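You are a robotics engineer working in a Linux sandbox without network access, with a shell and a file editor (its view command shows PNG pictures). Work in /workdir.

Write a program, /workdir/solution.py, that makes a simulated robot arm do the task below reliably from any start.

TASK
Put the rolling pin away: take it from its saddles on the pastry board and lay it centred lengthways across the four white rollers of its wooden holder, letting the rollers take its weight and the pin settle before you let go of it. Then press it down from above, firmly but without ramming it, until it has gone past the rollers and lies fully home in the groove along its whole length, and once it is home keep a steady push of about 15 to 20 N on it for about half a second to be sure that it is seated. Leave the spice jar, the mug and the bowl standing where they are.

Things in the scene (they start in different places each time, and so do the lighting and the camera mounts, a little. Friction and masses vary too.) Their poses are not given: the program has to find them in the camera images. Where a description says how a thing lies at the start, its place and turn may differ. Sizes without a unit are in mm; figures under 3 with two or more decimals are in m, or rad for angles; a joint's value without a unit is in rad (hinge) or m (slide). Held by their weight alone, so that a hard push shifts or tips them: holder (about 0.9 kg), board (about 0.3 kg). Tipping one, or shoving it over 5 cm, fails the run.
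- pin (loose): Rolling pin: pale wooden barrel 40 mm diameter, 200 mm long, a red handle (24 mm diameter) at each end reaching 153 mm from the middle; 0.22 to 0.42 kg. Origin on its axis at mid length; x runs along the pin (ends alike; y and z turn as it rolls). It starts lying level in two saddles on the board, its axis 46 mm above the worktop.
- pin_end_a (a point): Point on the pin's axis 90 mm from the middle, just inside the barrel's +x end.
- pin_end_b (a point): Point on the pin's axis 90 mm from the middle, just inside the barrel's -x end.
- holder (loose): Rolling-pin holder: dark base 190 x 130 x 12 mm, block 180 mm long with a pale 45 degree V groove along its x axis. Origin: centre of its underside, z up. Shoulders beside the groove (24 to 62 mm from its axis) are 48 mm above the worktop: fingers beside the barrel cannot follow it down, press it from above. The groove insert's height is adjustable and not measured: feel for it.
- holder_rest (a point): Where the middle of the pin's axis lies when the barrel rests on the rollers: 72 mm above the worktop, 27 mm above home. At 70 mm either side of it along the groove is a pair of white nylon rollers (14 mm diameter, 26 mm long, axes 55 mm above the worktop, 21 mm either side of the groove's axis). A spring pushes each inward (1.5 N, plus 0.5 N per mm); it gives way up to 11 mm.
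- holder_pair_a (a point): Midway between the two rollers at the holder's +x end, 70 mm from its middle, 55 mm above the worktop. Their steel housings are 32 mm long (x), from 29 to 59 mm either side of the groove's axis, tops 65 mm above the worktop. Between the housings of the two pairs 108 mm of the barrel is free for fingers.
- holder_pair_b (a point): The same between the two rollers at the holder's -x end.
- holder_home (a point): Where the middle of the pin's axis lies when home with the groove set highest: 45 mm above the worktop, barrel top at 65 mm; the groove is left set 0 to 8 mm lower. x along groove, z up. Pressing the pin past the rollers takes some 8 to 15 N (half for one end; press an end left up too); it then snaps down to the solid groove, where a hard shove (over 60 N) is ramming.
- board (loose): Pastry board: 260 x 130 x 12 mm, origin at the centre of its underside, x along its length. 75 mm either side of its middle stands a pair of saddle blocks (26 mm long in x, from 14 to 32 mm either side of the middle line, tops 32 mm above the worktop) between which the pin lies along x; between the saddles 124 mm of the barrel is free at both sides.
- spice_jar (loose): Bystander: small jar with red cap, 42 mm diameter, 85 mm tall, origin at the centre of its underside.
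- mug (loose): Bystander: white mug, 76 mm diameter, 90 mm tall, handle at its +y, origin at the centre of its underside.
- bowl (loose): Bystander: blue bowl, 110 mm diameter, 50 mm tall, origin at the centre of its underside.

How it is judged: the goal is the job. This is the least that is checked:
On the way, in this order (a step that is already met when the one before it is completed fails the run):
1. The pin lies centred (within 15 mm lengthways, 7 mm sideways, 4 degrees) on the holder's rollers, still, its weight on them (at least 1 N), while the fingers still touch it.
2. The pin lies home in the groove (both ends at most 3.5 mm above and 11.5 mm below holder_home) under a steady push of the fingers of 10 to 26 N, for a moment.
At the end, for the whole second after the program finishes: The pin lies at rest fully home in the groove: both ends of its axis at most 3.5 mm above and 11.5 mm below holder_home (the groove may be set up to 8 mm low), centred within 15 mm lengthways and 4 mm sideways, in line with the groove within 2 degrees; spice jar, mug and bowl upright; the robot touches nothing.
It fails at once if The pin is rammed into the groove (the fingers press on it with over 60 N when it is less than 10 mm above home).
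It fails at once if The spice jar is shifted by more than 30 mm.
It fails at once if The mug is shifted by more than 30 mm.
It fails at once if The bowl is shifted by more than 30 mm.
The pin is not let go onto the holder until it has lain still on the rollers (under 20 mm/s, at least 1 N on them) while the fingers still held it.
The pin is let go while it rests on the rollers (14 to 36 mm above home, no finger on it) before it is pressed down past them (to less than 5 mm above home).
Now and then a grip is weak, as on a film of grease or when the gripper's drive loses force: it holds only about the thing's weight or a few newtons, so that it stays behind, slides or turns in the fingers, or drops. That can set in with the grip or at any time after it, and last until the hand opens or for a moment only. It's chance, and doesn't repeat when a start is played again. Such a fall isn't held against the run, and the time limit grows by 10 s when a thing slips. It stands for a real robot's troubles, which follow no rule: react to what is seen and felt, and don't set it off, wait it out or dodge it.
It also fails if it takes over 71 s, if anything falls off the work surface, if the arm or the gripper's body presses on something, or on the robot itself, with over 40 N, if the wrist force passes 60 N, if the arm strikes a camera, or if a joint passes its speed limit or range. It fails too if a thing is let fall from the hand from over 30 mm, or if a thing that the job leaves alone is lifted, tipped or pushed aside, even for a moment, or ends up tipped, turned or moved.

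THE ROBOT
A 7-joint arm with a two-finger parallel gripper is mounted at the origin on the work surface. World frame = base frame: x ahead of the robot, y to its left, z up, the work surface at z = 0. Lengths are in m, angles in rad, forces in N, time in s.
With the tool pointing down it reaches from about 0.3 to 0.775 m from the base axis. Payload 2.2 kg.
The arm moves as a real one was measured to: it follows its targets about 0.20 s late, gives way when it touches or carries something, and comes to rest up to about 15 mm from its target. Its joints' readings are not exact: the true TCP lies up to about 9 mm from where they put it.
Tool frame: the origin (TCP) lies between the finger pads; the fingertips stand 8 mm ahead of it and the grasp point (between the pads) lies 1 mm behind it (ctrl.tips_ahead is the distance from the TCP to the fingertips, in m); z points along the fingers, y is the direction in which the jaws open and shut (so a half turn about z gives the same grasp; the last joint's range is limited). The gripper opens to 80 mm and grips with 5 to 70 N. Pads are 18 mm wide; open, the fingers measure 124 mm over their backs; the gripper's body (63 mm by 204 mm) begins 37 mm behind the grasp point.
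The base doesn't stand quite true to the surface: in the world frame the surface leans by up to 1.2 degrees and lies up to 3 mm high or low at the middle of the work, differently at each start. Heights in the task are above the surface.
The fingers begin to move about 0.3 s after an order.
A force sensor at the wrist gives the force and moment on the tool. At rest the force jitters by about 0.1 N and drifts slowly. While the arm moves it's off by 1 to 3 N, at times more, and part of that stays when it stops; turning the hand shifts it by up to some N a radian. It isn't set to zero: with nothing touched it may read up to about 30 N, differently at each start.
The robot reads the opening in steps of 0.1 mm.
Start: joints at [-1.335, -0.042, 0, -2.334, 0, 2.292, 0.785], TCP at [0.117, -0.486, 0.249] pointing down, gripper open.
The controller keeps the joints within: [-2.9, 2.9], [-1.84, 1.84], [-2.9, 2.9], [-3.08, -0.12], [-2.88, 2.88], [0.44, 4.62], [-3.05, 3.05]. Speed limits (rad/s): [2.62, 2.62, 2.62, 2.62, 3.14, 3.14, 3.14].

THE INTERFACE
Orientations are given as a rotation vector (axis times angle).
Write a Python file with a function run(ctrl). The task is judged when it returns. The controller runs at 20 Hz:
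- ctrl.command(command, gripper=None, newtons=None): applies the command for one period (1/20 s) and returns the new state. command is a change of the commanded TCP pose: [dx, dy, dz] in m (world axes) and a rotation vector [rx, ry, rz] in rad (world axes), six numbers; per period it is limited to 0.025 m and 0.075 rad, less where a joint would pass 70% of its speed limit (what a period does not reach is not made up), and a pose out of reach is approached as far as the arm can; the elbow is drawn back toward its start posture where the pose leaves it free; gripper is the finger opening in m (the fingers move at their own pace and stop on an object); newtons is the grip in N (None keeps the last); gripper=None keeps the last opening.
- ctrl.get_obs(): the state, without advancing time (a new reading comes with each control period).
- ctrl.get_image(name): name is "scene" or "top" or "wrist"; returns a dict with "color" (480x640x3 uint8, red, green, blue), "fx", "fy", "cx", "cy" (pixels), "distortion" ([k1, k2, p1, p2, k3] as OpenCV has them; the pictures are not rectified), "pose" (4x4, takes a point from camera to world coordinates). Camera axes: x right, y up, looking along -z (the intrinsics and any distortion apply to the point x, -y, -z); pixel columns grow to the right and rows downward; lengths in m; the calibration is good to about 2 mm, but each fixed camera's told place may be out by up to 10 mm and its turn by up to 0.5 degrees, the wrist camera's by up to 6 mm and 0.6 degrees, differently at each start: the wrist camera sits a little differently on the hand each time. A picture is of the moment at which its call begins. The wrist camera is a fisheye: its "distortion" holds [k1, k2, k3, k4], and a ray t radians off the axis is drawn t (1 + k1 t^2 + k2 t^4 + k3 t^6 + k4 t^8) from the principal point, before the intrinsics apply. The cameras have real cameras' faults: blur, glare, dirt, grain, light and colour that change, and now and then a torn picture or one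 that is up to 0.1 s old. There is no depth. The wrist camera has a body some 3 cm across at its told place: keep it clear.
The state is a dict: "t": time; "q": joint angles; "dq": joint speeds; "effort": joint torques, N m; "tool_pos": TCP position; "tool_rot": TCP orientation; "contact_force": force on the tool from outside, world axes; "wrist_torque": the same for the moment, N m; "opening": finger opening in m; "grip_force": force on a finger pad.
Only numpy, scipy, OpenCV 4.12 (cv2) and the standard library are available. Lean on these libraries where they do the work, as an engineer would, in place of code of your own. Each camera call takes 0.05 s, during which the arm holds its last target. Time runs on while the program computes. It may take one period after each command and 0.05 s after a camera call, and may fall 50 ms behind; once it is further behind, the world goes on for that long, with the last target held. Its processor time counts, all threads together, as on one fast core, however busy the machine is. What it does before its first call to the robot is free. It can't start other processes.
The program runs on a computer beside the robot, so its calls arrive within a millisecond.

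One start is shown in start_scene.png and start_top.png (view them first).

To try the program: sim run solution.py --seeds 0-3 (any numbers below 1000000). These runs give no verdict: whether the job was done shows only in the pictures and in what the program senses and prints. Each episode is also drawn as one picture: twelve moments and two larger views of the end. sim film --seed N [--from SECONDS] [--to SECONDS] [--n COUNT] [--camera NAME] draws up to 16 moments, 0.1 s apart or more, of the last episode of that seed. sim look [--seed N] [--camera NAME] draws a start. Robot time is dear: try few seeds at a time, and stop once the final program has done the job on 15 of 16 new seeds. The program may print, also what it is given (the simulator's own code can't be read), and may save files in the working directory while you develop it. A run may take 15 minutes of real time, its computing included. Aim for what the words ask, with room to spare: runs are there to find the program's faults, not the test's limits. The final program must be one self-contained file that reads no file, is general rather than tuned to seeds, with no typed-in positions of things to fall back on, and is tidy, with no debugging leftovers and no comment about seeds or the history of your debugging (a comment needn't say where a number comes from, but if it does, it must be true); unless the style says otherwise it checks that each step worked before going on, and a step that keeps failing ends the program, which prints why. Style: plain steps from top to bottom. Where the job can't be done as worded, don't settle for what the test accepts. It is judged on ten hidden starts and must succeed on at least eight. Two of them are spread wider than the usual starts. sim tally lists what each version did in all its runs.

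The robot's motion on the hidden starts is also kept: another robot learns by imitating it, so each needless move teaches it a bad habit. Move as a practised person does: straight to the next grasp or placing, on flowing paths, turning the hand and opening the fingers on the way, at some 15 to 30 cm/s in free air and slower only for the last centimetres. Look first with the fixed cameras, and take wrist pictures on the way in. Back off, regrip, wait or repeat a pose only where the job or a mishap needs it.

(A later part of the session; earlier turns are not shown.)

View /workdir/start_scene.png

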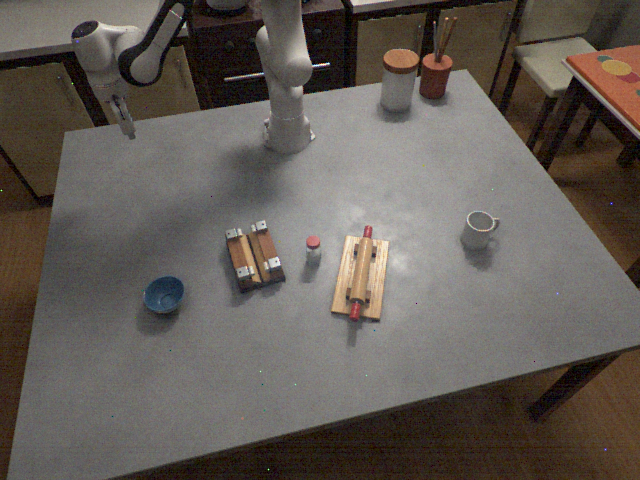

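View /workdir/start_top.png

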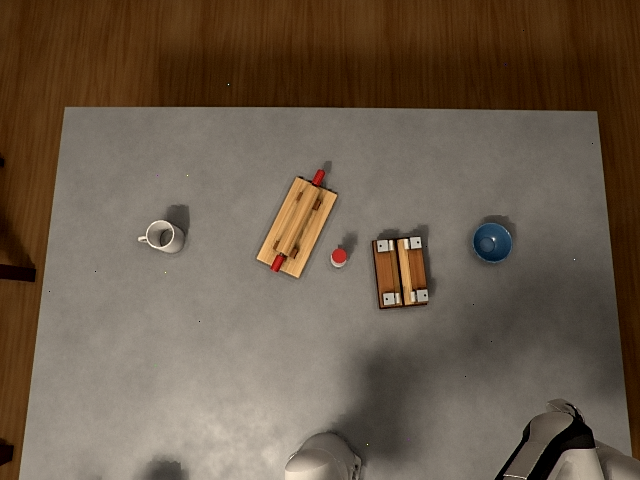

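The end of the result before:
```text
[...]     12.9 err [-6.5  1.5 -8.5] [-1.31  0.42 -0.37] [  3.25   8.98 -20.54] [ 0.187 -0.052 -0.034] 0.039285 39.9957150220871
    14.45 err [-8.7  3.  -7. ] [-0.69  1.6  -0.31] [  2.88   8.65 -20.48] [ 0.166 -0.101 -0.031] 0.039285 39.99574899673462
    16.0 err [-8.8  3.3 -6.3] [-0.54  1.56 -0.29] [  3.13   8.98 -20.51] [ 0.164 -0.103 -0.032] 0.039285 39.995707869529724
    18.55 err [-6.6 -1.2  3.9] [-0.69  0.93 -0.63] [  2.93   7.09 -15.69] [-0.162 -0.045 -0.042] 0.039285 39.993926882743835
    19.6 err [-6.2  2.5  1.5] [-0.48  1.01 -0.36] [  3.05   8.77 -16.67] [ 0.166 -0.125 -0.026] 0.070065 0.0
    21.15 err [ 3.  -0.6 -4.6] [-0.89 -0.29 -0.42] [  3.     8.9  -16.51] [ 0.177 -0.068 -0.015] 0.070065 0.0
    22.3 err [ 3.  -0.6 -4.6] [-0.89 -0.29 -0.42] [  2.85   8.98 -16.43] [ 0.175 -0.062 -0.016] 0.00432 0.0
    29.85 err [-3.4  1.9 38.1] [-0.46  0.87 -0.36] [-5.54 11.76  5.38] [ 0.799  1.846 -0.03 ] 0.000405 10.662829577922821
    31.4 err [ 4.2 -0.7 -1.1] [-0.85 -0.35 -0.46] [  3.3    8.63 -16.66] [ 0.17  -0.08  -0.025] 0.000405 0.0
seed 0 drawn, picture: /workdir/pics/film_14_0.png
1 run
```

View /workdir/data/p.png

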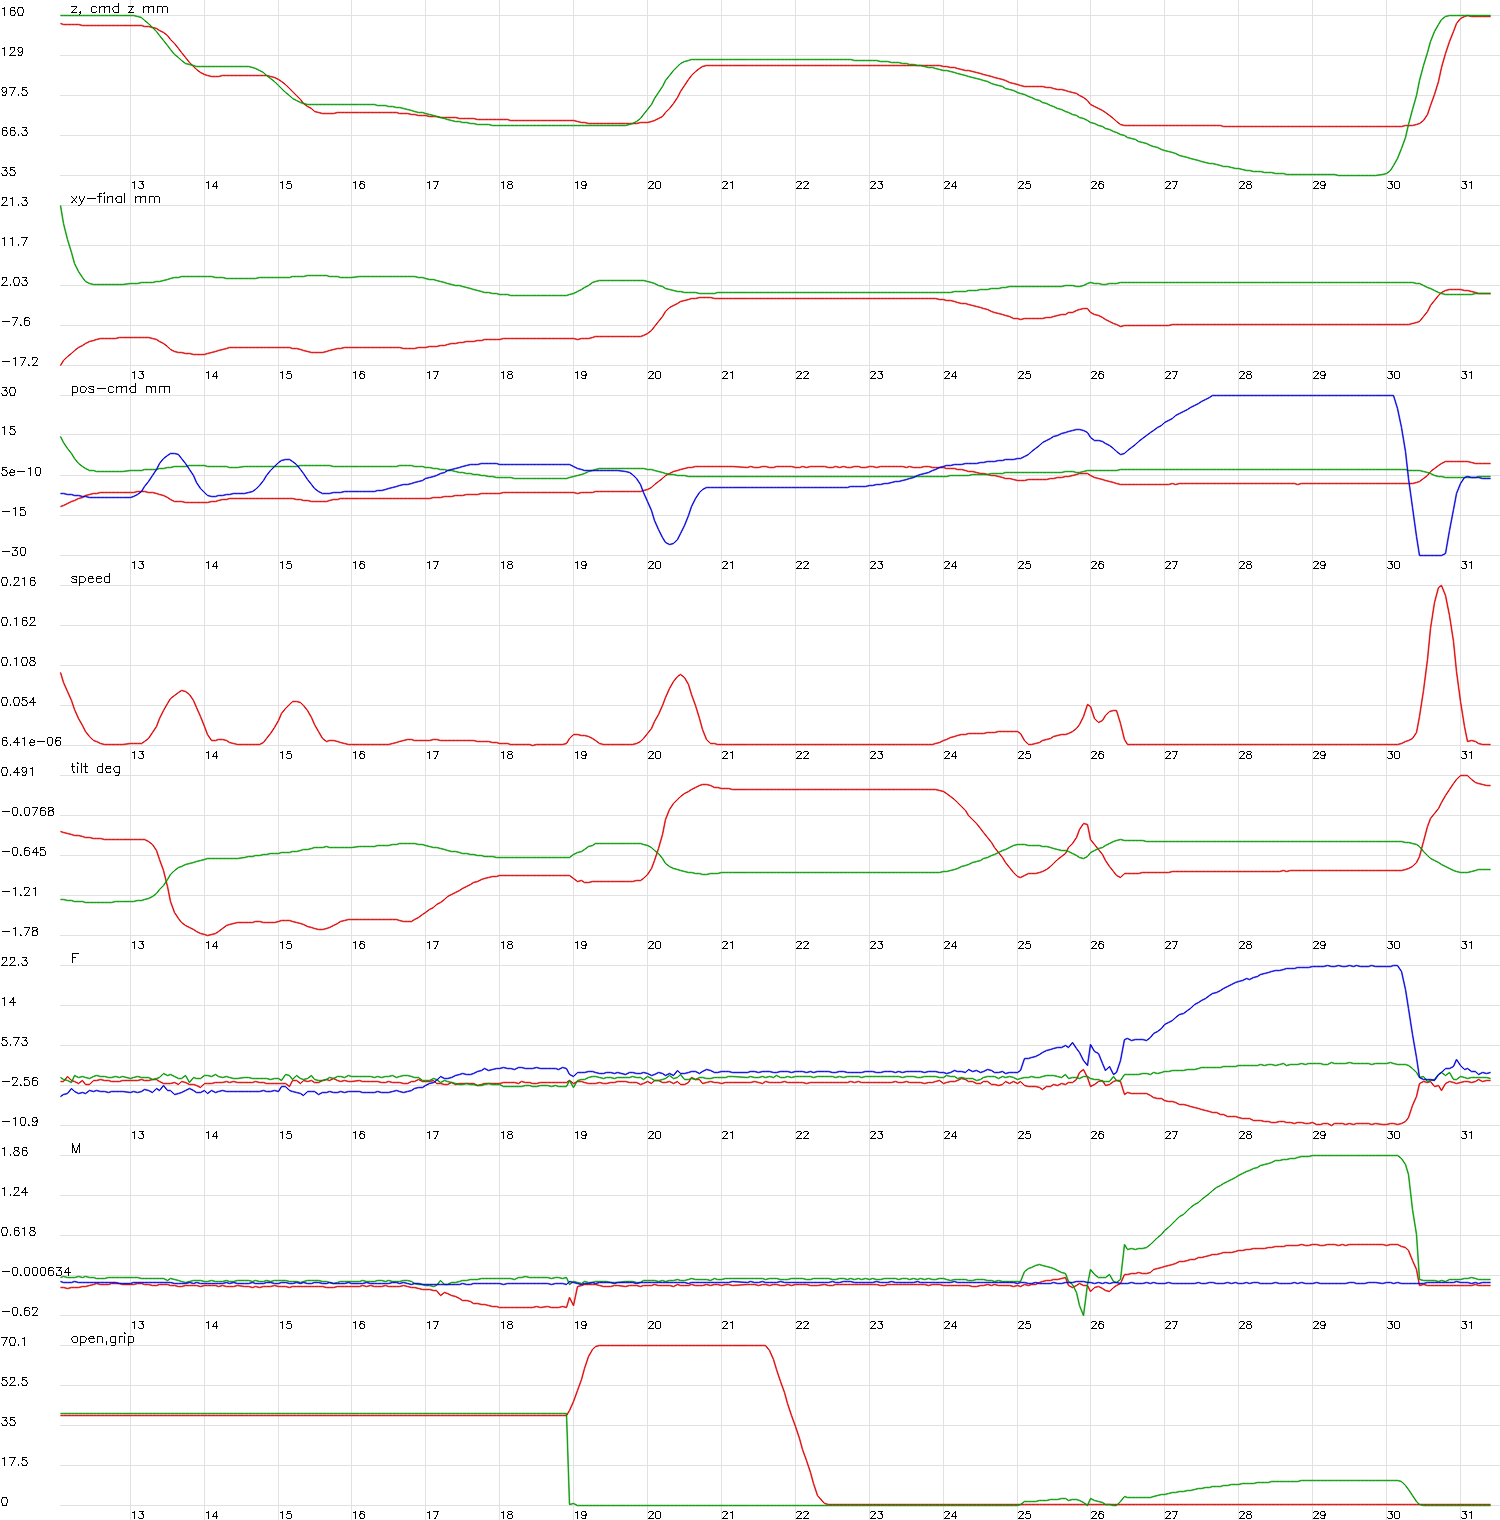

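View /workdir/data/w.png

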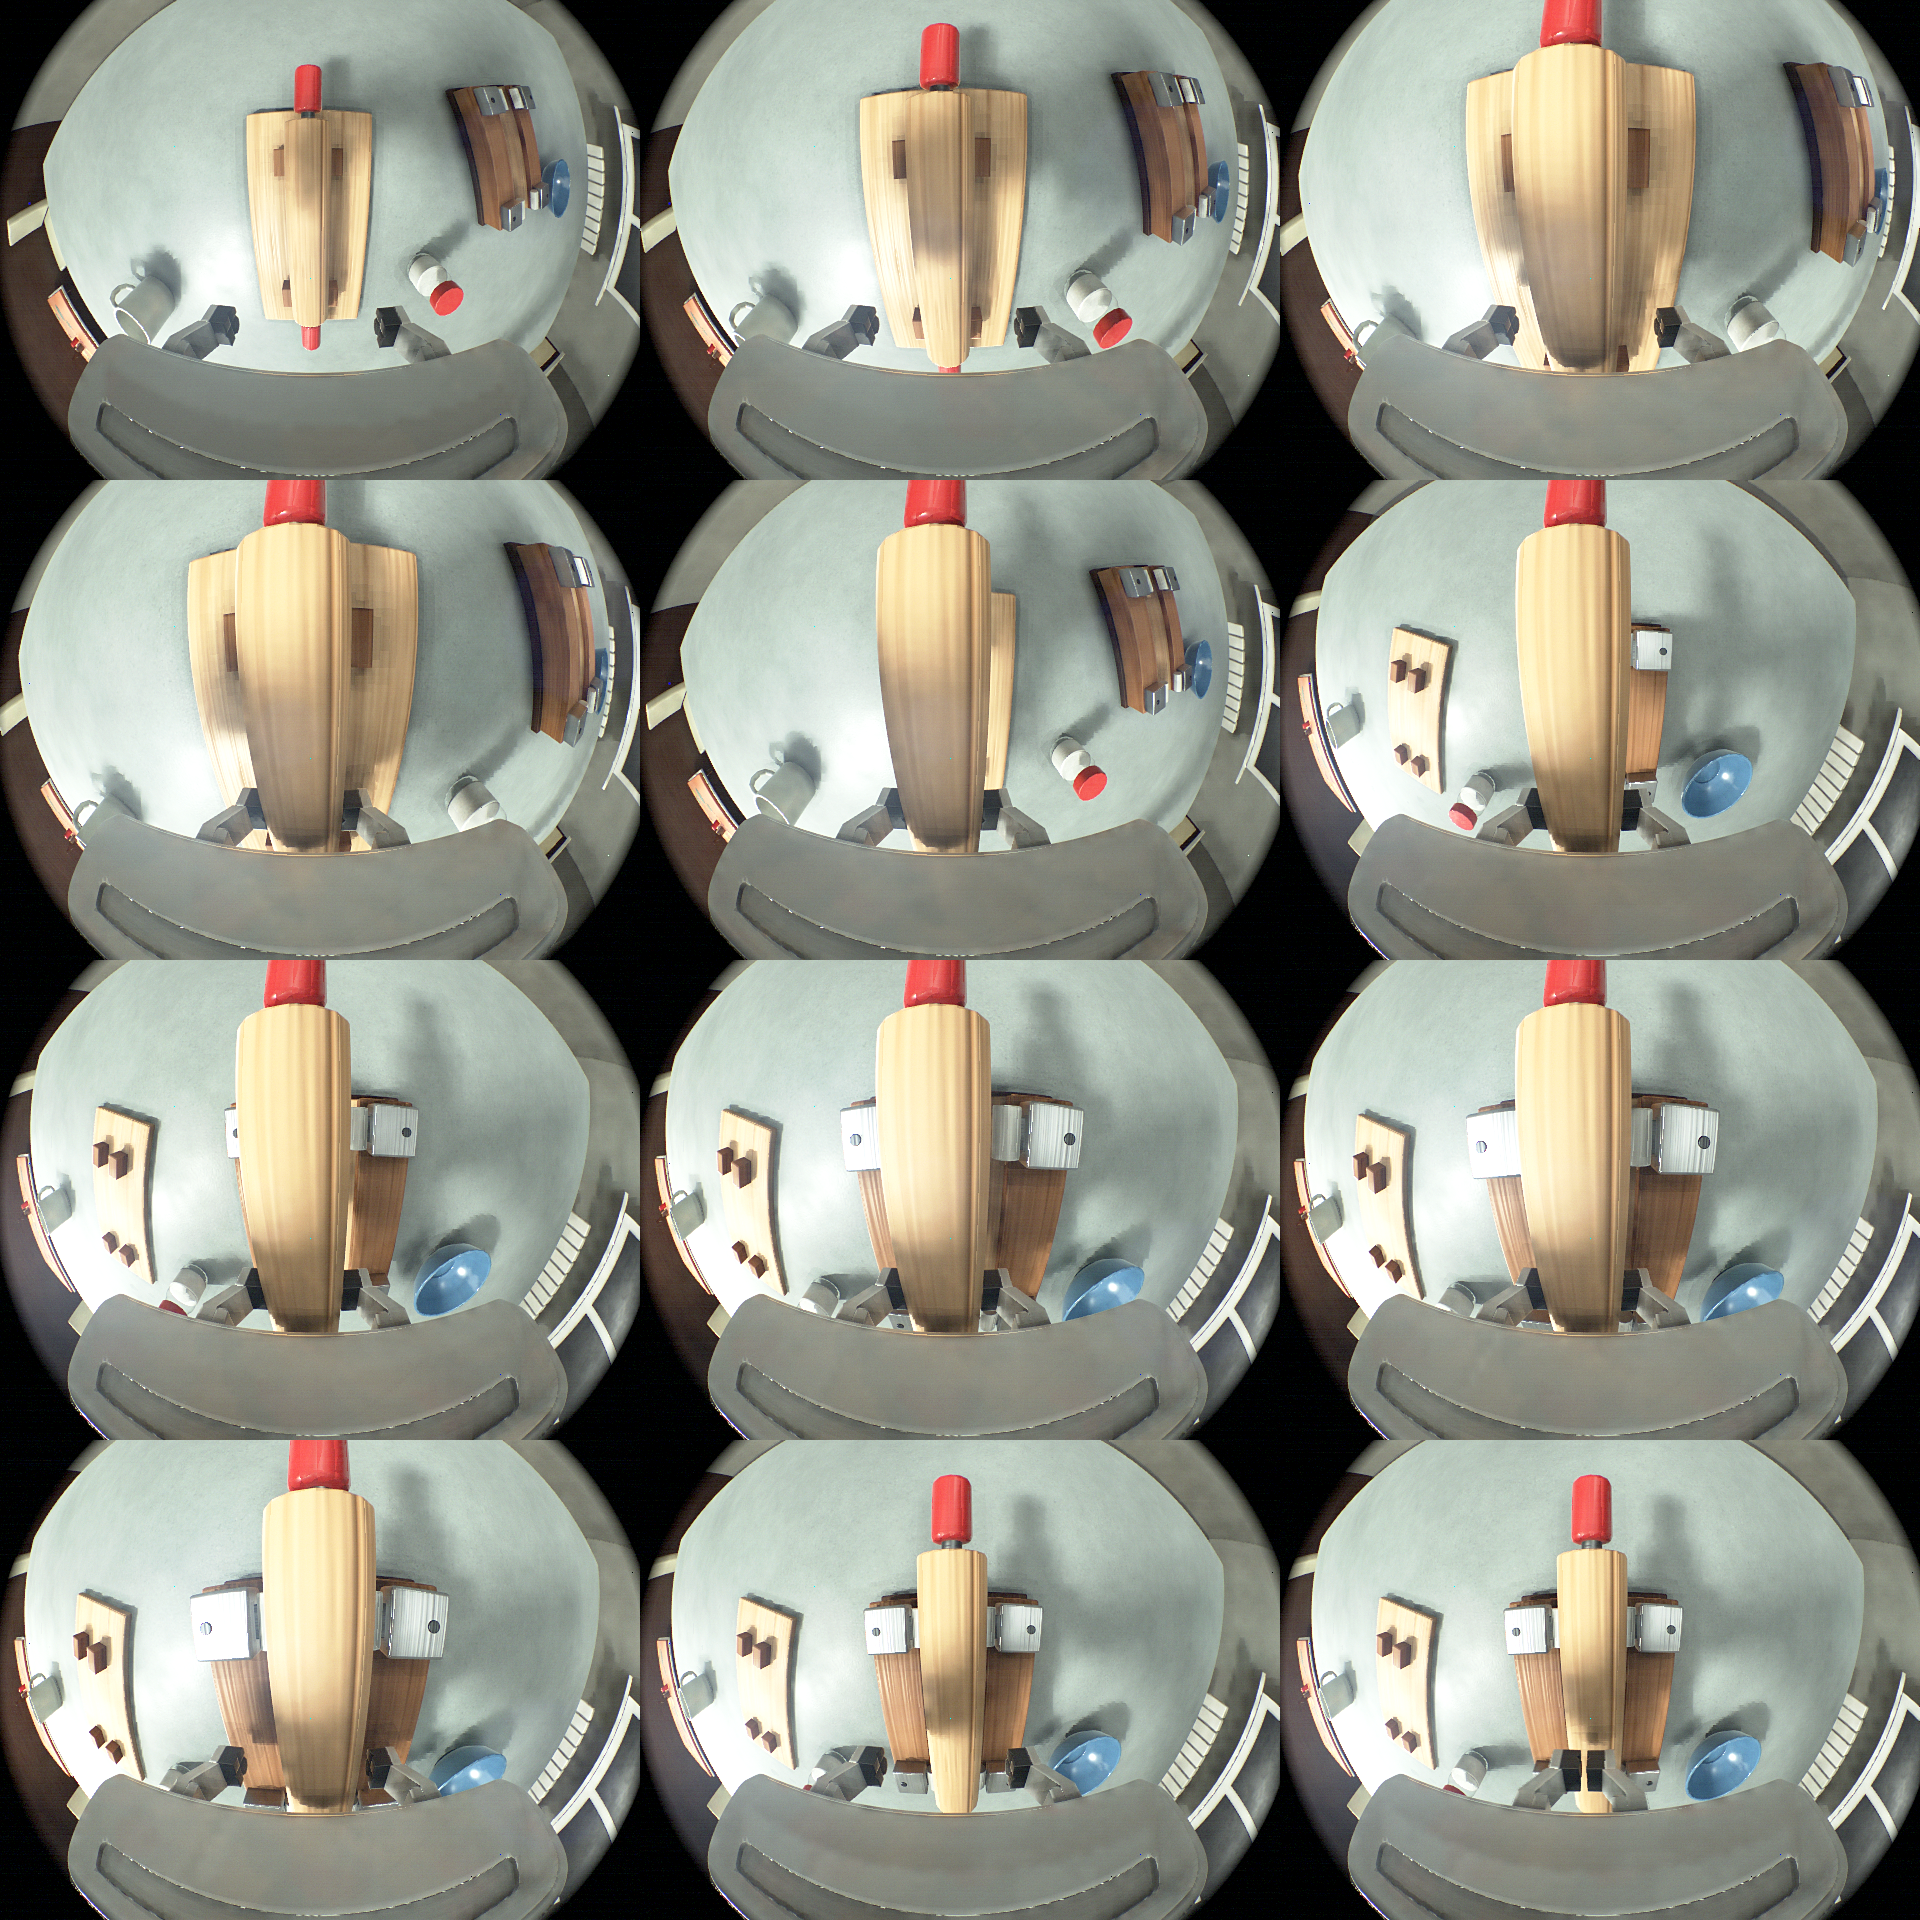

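```bash
cd /workdir; cat > dev/p1.py <<'E'
"""Lay the rolling pin on the rollers of its holder, then press it home.

The fixed cameras give a first fix of everything on the worktop. On the way in, the wrist
camera refines it by fitting outlines of simple solid models to colour edges. Laying down
and pressing are done by feel. Lengths are in m unless marked; poses are 4x4 matrices.
"""
import cv2
import numpy as np
from scipy.optimize import least_squares
from scipy.spatial.transform import Rotation

cv2.setNumThreads(1)

MM = 0.001
UP = np.array([0.0, 0.0, 1.0])

PIN_RADIUS = 20 * MM
HANDLE_SPACING = 262 * MM       # between the middles of the two red handles
SADDLE_HEIGHT = 46 * MM         # heights of the pin's axis above the worktop
REST_HEIGHT = 72 * MM
HOME_HEIGHT = 45 * MM
CARRY_HEIGHT = 150 * MM


class Failed(Exception):
    """A step cannot be done; the message says why."""


# ---------------------------------------------------------------- poses

def pose(position=(0, 0, 0), rotvec=(0, 0, 0)):
    result = np.eye(4)
    result[:3, :3] = cv2.Rodrigues(np.array(rotvec, float))[0]
    result[:3, 3] = position
    return result


def apply(frame, points):
    return np.asarray(points) @ frame[:3, :3].T + frame[:3, 3]


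def relative(frame, other):
    return np.linalg.inv(frame) @ other


def difference(goal, start):
    """Shift and rotation vector, in world axes, that take start to goal."""
    turn = Rotation.from_matrix(goal[:3, :3] @ start[:3, :3].T).as_rotvec()
    return np.r_[goal[:3, 3] - start[:3, 3], turn]


def moved(start, change):
    result = pose(start[:3, 3] + change[:3], change[3:])
    result[:3, :3] = result[:3, :3] @ start[:3, :3]
    return result


def median_pose(poses):
    return moved(poses[-1], np.median([difference(p, poses[-1]) for p in poses], axis=0))


def unit(vectors):
    return vectors / (np.linalg.norm(vectors, axis=-1, keepdims=True) + 1e-12)


def limited(vector, length):
    return vector * min(1.0, length / (np.linalg.norm(vector) + 1e-12))


# ---------------------------------------------------------------- pictures

# Weights on log(red, green, blue). The two ratios hardly change with the lighting.
WOODNESS = np.array([1, 0, -1], np.float32)
REDNESS = np.array([1, -2, 1], np.float32)
BRIGHTNESS = np.array([1, 1, 1], np.float32) / 3


class Picture:
    """A camera image with its geometry; frame has OpenCV's camera axes."""

    def __init__(self, image, fisheye=False):
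        self.rgb = cv2.GaussianBlur(image["color"], (3, 3), 0).astype(np.float32)
        self.matrix = np.array([[image["fx"], 0, image["cx"]], [0, image["fy"], image["cy"]], [0, 0, 1]])
        self.distortion = np.array(image["distortion"], float)
        self.lens = cv2.fisheye if fisheye else cv2
        self.frame = np.array(image["pose"]) @ np.diag([1.0, -1.0, -1.0, 1.0])

    @property
    def eye(self):
        return self.frame[:3, 3]

    def project(self, points):
        """Pixels of world points; those beside or behind the camera land outside the image."""
        local = apply(np.linalg.inv(self.frame), points.reshape(-1, 1, 3))
        pixels = self.lens.projectPoints(local, np.zeros(3), np.zeros(3), self.matrix, self.distortion)[0]
        pixels[unit(local)[..., 2] < 0.2] = -100
        return pixels.reshape(points.shape[:-1] + (2,))

    def rays(self, pixels):
        flat = self.lens.undistortPoints(pixels.reshape(-1, 1, 2), self.matrix, self.distortion)[:, 0]
        return unit(np.c_[flat, np.ones(len(flat))]) @ self.frame[:3, :3].T

    def log_colour(self, pixel_grid):
        return np.log(8 + cv2.remap(self.rgb, pixel_grid.astype(np.float32), None, cv2.INTER_LINEAR,
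                                    borderMode=cv2.BORDER_REPLICATE))


# ---------------------------------------------------------------- solid models and outline fitting

GREY, WOOD, RED, BLACK, UNKNOWN = range(5)
ROUND = np.linspace(0, 2 * np.pi, 24, endpoint=False)


class Box:
    """A box given by its ranges in x, y and z, in mm."""

    def __init__(self, colour, x, y, z, step=6):
        self.colour = colour
        self.low, self.high = np.sort(np.array([x, y, z]) * MM).T
        self.step = step * MM
        points, tangents = [], []
        for axis in range(3):
            spans = [[low, high] for low, high in zip(self.low, self.high)]
            spans[axis] = self.stations(axis)
            edges = np.stack(np.meshgrid(*spans), -1).reshape(-1, 3)
            points.append(edges)
            tangents.append(np.tile(np.eye(3)[axis], (len(edges), 1)))
        self.edges = np.vstack(points), np.vstack(tangents)

    def stations(self, axis):
        low, high = self.low[axis], self.high[axis]
        return np.linspace(low, high, max(3, int((high - low) / self.step) + 2))[1:-1]

    def outline(self, eye):
        """Points that may lie on the outline as seen from eye, and its direction at each."""
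        return self.edges

    def span(self, eye, rays):
        """Distances at which each ray enters and leaves the solid."""
        ends = (np.stack([self.low, self.high]) - eye)[:, :, None] / (rays.T + 1e-12)
        return ends.min(0).max(0), ends.max(0).min(0)


class Rod(Box):
    """A cylinder along x, in mm."""

    def __init__(self, colour, x, radius, y=0, z=0, step=5):
        super().__init__(colour, x, (y - radius, y + radius), (z - radius, z + radius), step)
        self.radius, self.centre = radius * MM, np.array([y, z]) * MM

    def outline(self, eye):
        dy, dz = eye[1:] - self.centre
        grazing = np.arctan2(dz, dy) + np.array([-1, 1]) * np.arccos(min(1, self.radius / np.hypot(dy, dz)))
        along = self.stations(0)
        x = np.r_[np.repeat(along, 2), np.repeat([self.low[0], self.high[0]], len(ROUND))]
        angle = np.r_[np.tile(grazing, len(along)), ROUND, ROUND]
        tangents = np.c_[0 * x, -np.sin(angle), np.cos(angle)]
        tangents[:2 * len(along)] = 1, 0, 0
        return np.c_[x, self.centre + self.radius * np.c_[np.cos(angle), np.sin(angle)]], tangents

    def span(self, eye, rays):
        enter, leave = super().span(eye, rays)
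        offset, flat = eye[1:] - self.centre, rays[:, 1:]
        a, b = (flat ** 2).sum(1) + 1e-12, flat @ offset
        root = np.sqrt(np.maximum(0, b * b - a * (offset @ offset - self.radius ** 2)))
        return np.maximum(enter, (-b - root) / a), np.minimum(leave, (-b + root) / a)


SIDES = (-1, 1)
PIN = [Rod(WOOD, (-99, 99), 20)] + [Rod(RED, (110 * s, 152 * s), 12, step=3) for s in SIDES]
BOARD = [Box(WOOD, (-130, 130), (-65, 65), (0, 12))]
HOLDER = ([Box(WOOD, (-95, 95), (-65, 65), (0, 12), step=10), Box(WOOD, (-90, 90), (-62, 62), (12, 48), step=8)]
          + [Box(GREY, (54 * e, 86 * e), (29 * s, 59 * s), (48, 65), step=4) for e in SIDES for s in SIDES]
          + [Rod(GREY, (57 * e, 83 * e), 7, 21 * s, 55) for e in SIDES for s in SIDES])


def hand_solids(opening):
    """What the hand hides from the wrist camera, in the tool frame."""
    gap = opening / 2 / MM
    return ([Box(UNKNOWN, (-22, 22), (-104, 104), (-100, -37), step=200)]
            + [Box(UNKNOWN, (-12, 12), ((gap - 1) * s, (gap + 24) * s), (-38, 10), step=200) for s in SIDES])


def first_hits(scene, eye, rays):
    """Colour and distance of the nearest solid along each ray; the background counts as grey."""
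    colour, distance = np.full(len(rays), GREY), np.full(len(rays), np.inf)
    for frame, solids in scene:
        local_eye, local_rays = apply(np.linalg.inv(frame), eye), rays @ frame[:3, :3]
        for solid in solids:
            enter, leave = solid.span(local_eye, local_rays)
            hit = (enter > 0) & (enter < leave) & (enter < distance)
            colour[hit], distance[hit] = solid.colour, enter[hit]
    return colour, distance


def visible_outline(picture, frame, solids, others):
    """Model points where the picture should show a colour edge, their directions, and the
    weights on log colour that rise across the edge from its left side to its right."""
    eye = apply(np.linalg.inv(frame), picture.eye)
    points, tangents = map(np.vstack, zip(*(solid.outline(eye) for solid in solids)))
    sight = apply(frame, points) - picture.eye
    across = 0.008 * unit(np.cross(sight, tangents @ frame[:3, :3].T))
    rays = np.vstack([unit(sight) - across, unit(sight) + across])
    colour, distance = (a.reshape(2, -1) for a in first_hits([(frame, solids)] + others, picture.eye, rays))
    pixels = picture.project(apply(frame, points))
    keep = ((colour[0] != colour[1]) & (colour.max(0) != UNKNOWN)
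            & (abs(distance.min(0) - np.linalg.norm(sight, axis=1)) < 10 * MM)
            & (abs(pixels - picture.matrix[:2, 2]) < picture.matrix[:2, 2] - 6).all(1))
    left, right = colour[:, keep]
    weights = np.array([0 * WOODNESS, WOODNESS, REDNESS, -BRIGHTNESS])[np.maximum(left, right)]
    return points[keep], tangents[keep], weights * np.sign(right - left)[:, None]


def fit_outline(picture, guess, solids, others, spread, reaches=(14, 6, 3)):
    """Pose at which the solids match the picture's edges, and the share of their outline that does.

    spread is the uncertainty of the guess along and about its own axes (mm, degrees); reaches are
    the distances in pixels over which edges are sought in successive passes.
    """
    spread = np.array(spread) * np.repeat([MM, np.pi / 180], 3)
    focal = picture.matrix[0, 0]
    change, frame, share = np.zeros(6), guess, 0.0
    for reach in reaches:
        points, tangents, weights = visible_outline(picture, frame, solids, others)
        if len(points) < 20:
            return guess, 0.0
        world, direction = apply(frame, points), tangents @ frame[:3, :3].T
        across = unit(np.cross(world - picture.eye, direction))
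        pixels, ahead, aside = picture.project(np.stack([world, world + direction * MM, world + across * MM]))
        normal = unit(ahead - pixels)[:, ::-1] * (1, -1)
        normal *= np.sign(((aside - pixels) * normal).sum(1, keepdims=True))

        # The edge is where the colour rises most steeply along the normal.
        steps = np.arange(-reach - 2, reach + 2.1, 0.5)
        profile = np.einsum("nsc,nc->ns", picture.log_colour(pixels[:, None] + steps[:, None] * normal[:, None]), weights)
        rise, steps = profile[:, 8:] - profile[:, :-8], steps[4:-4]
        best = (rise * (1 - 0.4 * (steps / reach) ** 2)).argmax(1)
        near = np.maximum(rise, 0) ** 3 * (abs(steps - steps[best, None]) <= 2) + 1e-9
        offset = (near * steps).sum(1) / near.sum(1)
        found = rise.max(1) > 0.12
        if found.sum() < 15:
            return guess, 0.0
        rays = picture.rays((pixels + offset[:, None] * normal)[found])
        planes = unit(np.cross(rays, direction[found]))

        def misses(x):
            sight = apply(guess @ pose(*np.split(x * spread, 2)), points[found]) - picture.eye
            return focal * (unit(sight) * planes).sum(1)

        def residuals(x):
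            softness = reach / 4
            return np.r_[0.5 * np.arctan(misses(x) / softness), x]

        change = least_squares(residuals, change, method="lm", xtol=1e-3, ftol=1e-3, max_nfev=70).x
        frame = guess @ pose(*np.split(change * spread, 2))
        share = (abs(misses(change)) < 1.5).sum() / len(points)
    return frame, share
E
cat > dev/draw.py <<'E'
import cv2,numpy as np
def overlay(S,pic,items,scale=2):
    im=cv2.resize(pic.rgb.astype(np.uint8),None,fx=scale,fy=scale,interpolation=cv2.INTER_CUBIC)
    for fr,sol,oth,col in items:
        p,_,_=S.visible_outline(pic,fr,sol,oth)
        if len(p):
            for u in pic.project(S.apply(fr,p)): cv2.circle(im,tuple(np.round((u+.5)*scale-.5).astype(int)),1,col,-1)
    return im[:,:,::-1]
def six(T): 
    from scipy.spatial.transform import Rotation as R
    return np.round(np.r_[T[:3,3]*1e3,R.from_matrix(T[:3,:3]).as_euler('xyz',degrees=True)],1)
E
cat > dev/t1.py <<'E'
import sys,pickle,glob,time; sys.path.insert(0,'dev')
import p1 as S; from p1 import *; from draw import *
np.set_printoptions(suppress=True,linewidth=200)
d=pickle.load(open(glob.glob('data/probe_54*')[0],'rb'))
W=[(o,im) for n,o,im in d['ims'] if n=='wrist']
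pin=pose((.548,.084,.046),(0,0,-.274)); board=pose((.548,.084,0),(0,0,-.274)); hold=pose((.587,-.201,0),(0,0,.14))
out=[]
for i,(o,im) in enumerate(W):
    if i==0: continue
    pic=Picture(im,True); tool=pose(o['tool_pos'],o['tool_rot']); hand=(tool,hand_solids(o['opening']))
    t=time.time()
    if 4<i<10: g=tool@inh
    else: g=pin
    pin,s=fit_outline(pic,g,PIN,[hand,(board,BOARD),(hold,HOLDER)],(10,10,10,.01,3,3),(20,8,3))
    inh=relative(tool,pin); t1=time.time()
    h,s2=fit_outline(pic,hold,HOLDER,[hand,(pin,PIN)],(10,10,10,1,1,2))
    print(i,six(pin),round(s,2),six(inh),'|',six(h),round(s2,2),round(t1-t,3),round(time.time()-t1,3))
    if i in(1,2,5,7,9,14): out.append(overlay(S,pic,[(pin,PIN,[hand,(board,BOARD),(h,HOLDER)],(0,255,0)),(h,HOLDER,[hand,(pin,PIN)],(0,255,255))])[:780,250:1200])
cv2.imwrite('data/o.png',np.vstack([np.hstack(out[i:i+2]) for i in range(0,6,2)]))
E
python3 dev/t1.py
```

View /workdir/data/o.png

```text
1 [562.7  75.4  53.9   0.    2.6 -15.5] 0.89 [  17.8   -0.   103.  -179.4   -3.2   -0.1] | [ 593.5 -207.9    3.4    0.5   -0.5    7.5] 0.79 0.023 0.03
2 [563.5  76.5  53.3  -0.    1.8 -15.9] 0.88 [  22.4   -2.    45.7 -178.9   -1.3   -0.1] | [ 592.7 -207.4    4.8    0.5   -0.8    7.3] 0.83 0.018 0.028
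3 [558.7  77.3  54.8  -0.    0.6 -15.8] 0.94 [  17.6   -0.2   -5.6 -179.1   -0.    -0.2] | [ 591.4 -208.5    4.6    0.3   -0.5    6.8] 0.66 0.015 0.024
4 [558.6  76.1  54.2  -0.    0.2 -15.7] 0.97 [  17.8    1.4   -5.2 -179.1    0.4   -0.3] | [ 591.2 -208.8    4.5    0.2   -0.4    6.6] 0.58 0.015 0.022
5 [565.2  75.9 157.4  -0.1   0.7 -15.4] 0.96 [  16.5    2.2   -7.8 -179.1   -0.8   -0.7] | [ 593.2 -207.4    4.8    0.5   -0.3    7.4] 0.82 0.013 0.026
6 [ 607.5 -199.2  159.3   -0.4    1.9    8.2] 0.96 [  16.8    2.1   -7.9 -179.1   -1.3   -0.6] | [ 593.3 -210.6    5.3    0.1    0.2    7.4] 0.96 0.013 0.022
7 [ 605.4 -197.7  120.6    0.4    3.2    8.3] 0.92 [  16.8    2.    -8.  -179.1   -1.5   -0.6] | [ 593.1 -210.     5.1    0.    -0.3    7.8] 0.85 0.014 0.027
8 [ 605.1 -198.    92.6    0.6    3.6    8.6] 0.98 [  16.4    2.6   -9.3 -179.1   -2.    -0.9] | [ 593.2 -209.6    5.5   -0.3   -0.4    8.1] 0.85 0.014 0.023
9 [ 607.3 -202.    86.1    0.3    2.2    8. ] 0.94 [  16.6    2.    -8.5 -179.1   -1.2   -0.6] | [ 592.7 -209.3    5.5   -0.2   -0.2    8.1] 0.83 0.014 0.023
10 [ 607.8 -207.4   81.4    0.3    2.1    8.1] 0.96 [  15.5   11.    -6.1 -179.4   -1.    -0.5] | [ 591.9 -208.2    7.4   -0.1    0.5    8.1] 0.68 0.015 0.022
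11 [ 608.4 -207.9   77.6    0.3    0.5    8.1] 0.86 [   7.4    6.8   42.9 -178.8   -0.7   -0.5] | [ 592.9 -210.3    5.1   -0.2   -0.1    8.1] 0.81 0.014 0.022
12 [ 608.6 -208.    76.6    0.3    0.     8.2] 0.9 [   7.5    6.8   43.9 -178.8   -0.2   -0.6] | [ 593.  -210.1    5.3   -0.4   -0.2    8.1] 0.82 0.014 0.022
13 [ 615.  -206.5   56.8    0.3    5.9    8.3] 0.78 [  20.5   10.1   16.  -179.4   -5.    -0.7] | [ 593.  -209.4    4.7   -0.4   -0.6    8.2] 0.61 0.018 0.025
14 [ 610.6 -209.1   54.7    0.3    5.     8.3] 0.86 [   7.9    7.   104.3 -178.8   -5.2   -0.9] | [ 593.5 -211.1    5.    -0.1   -0.2    7.9] 0.72 0.019 0.032
```

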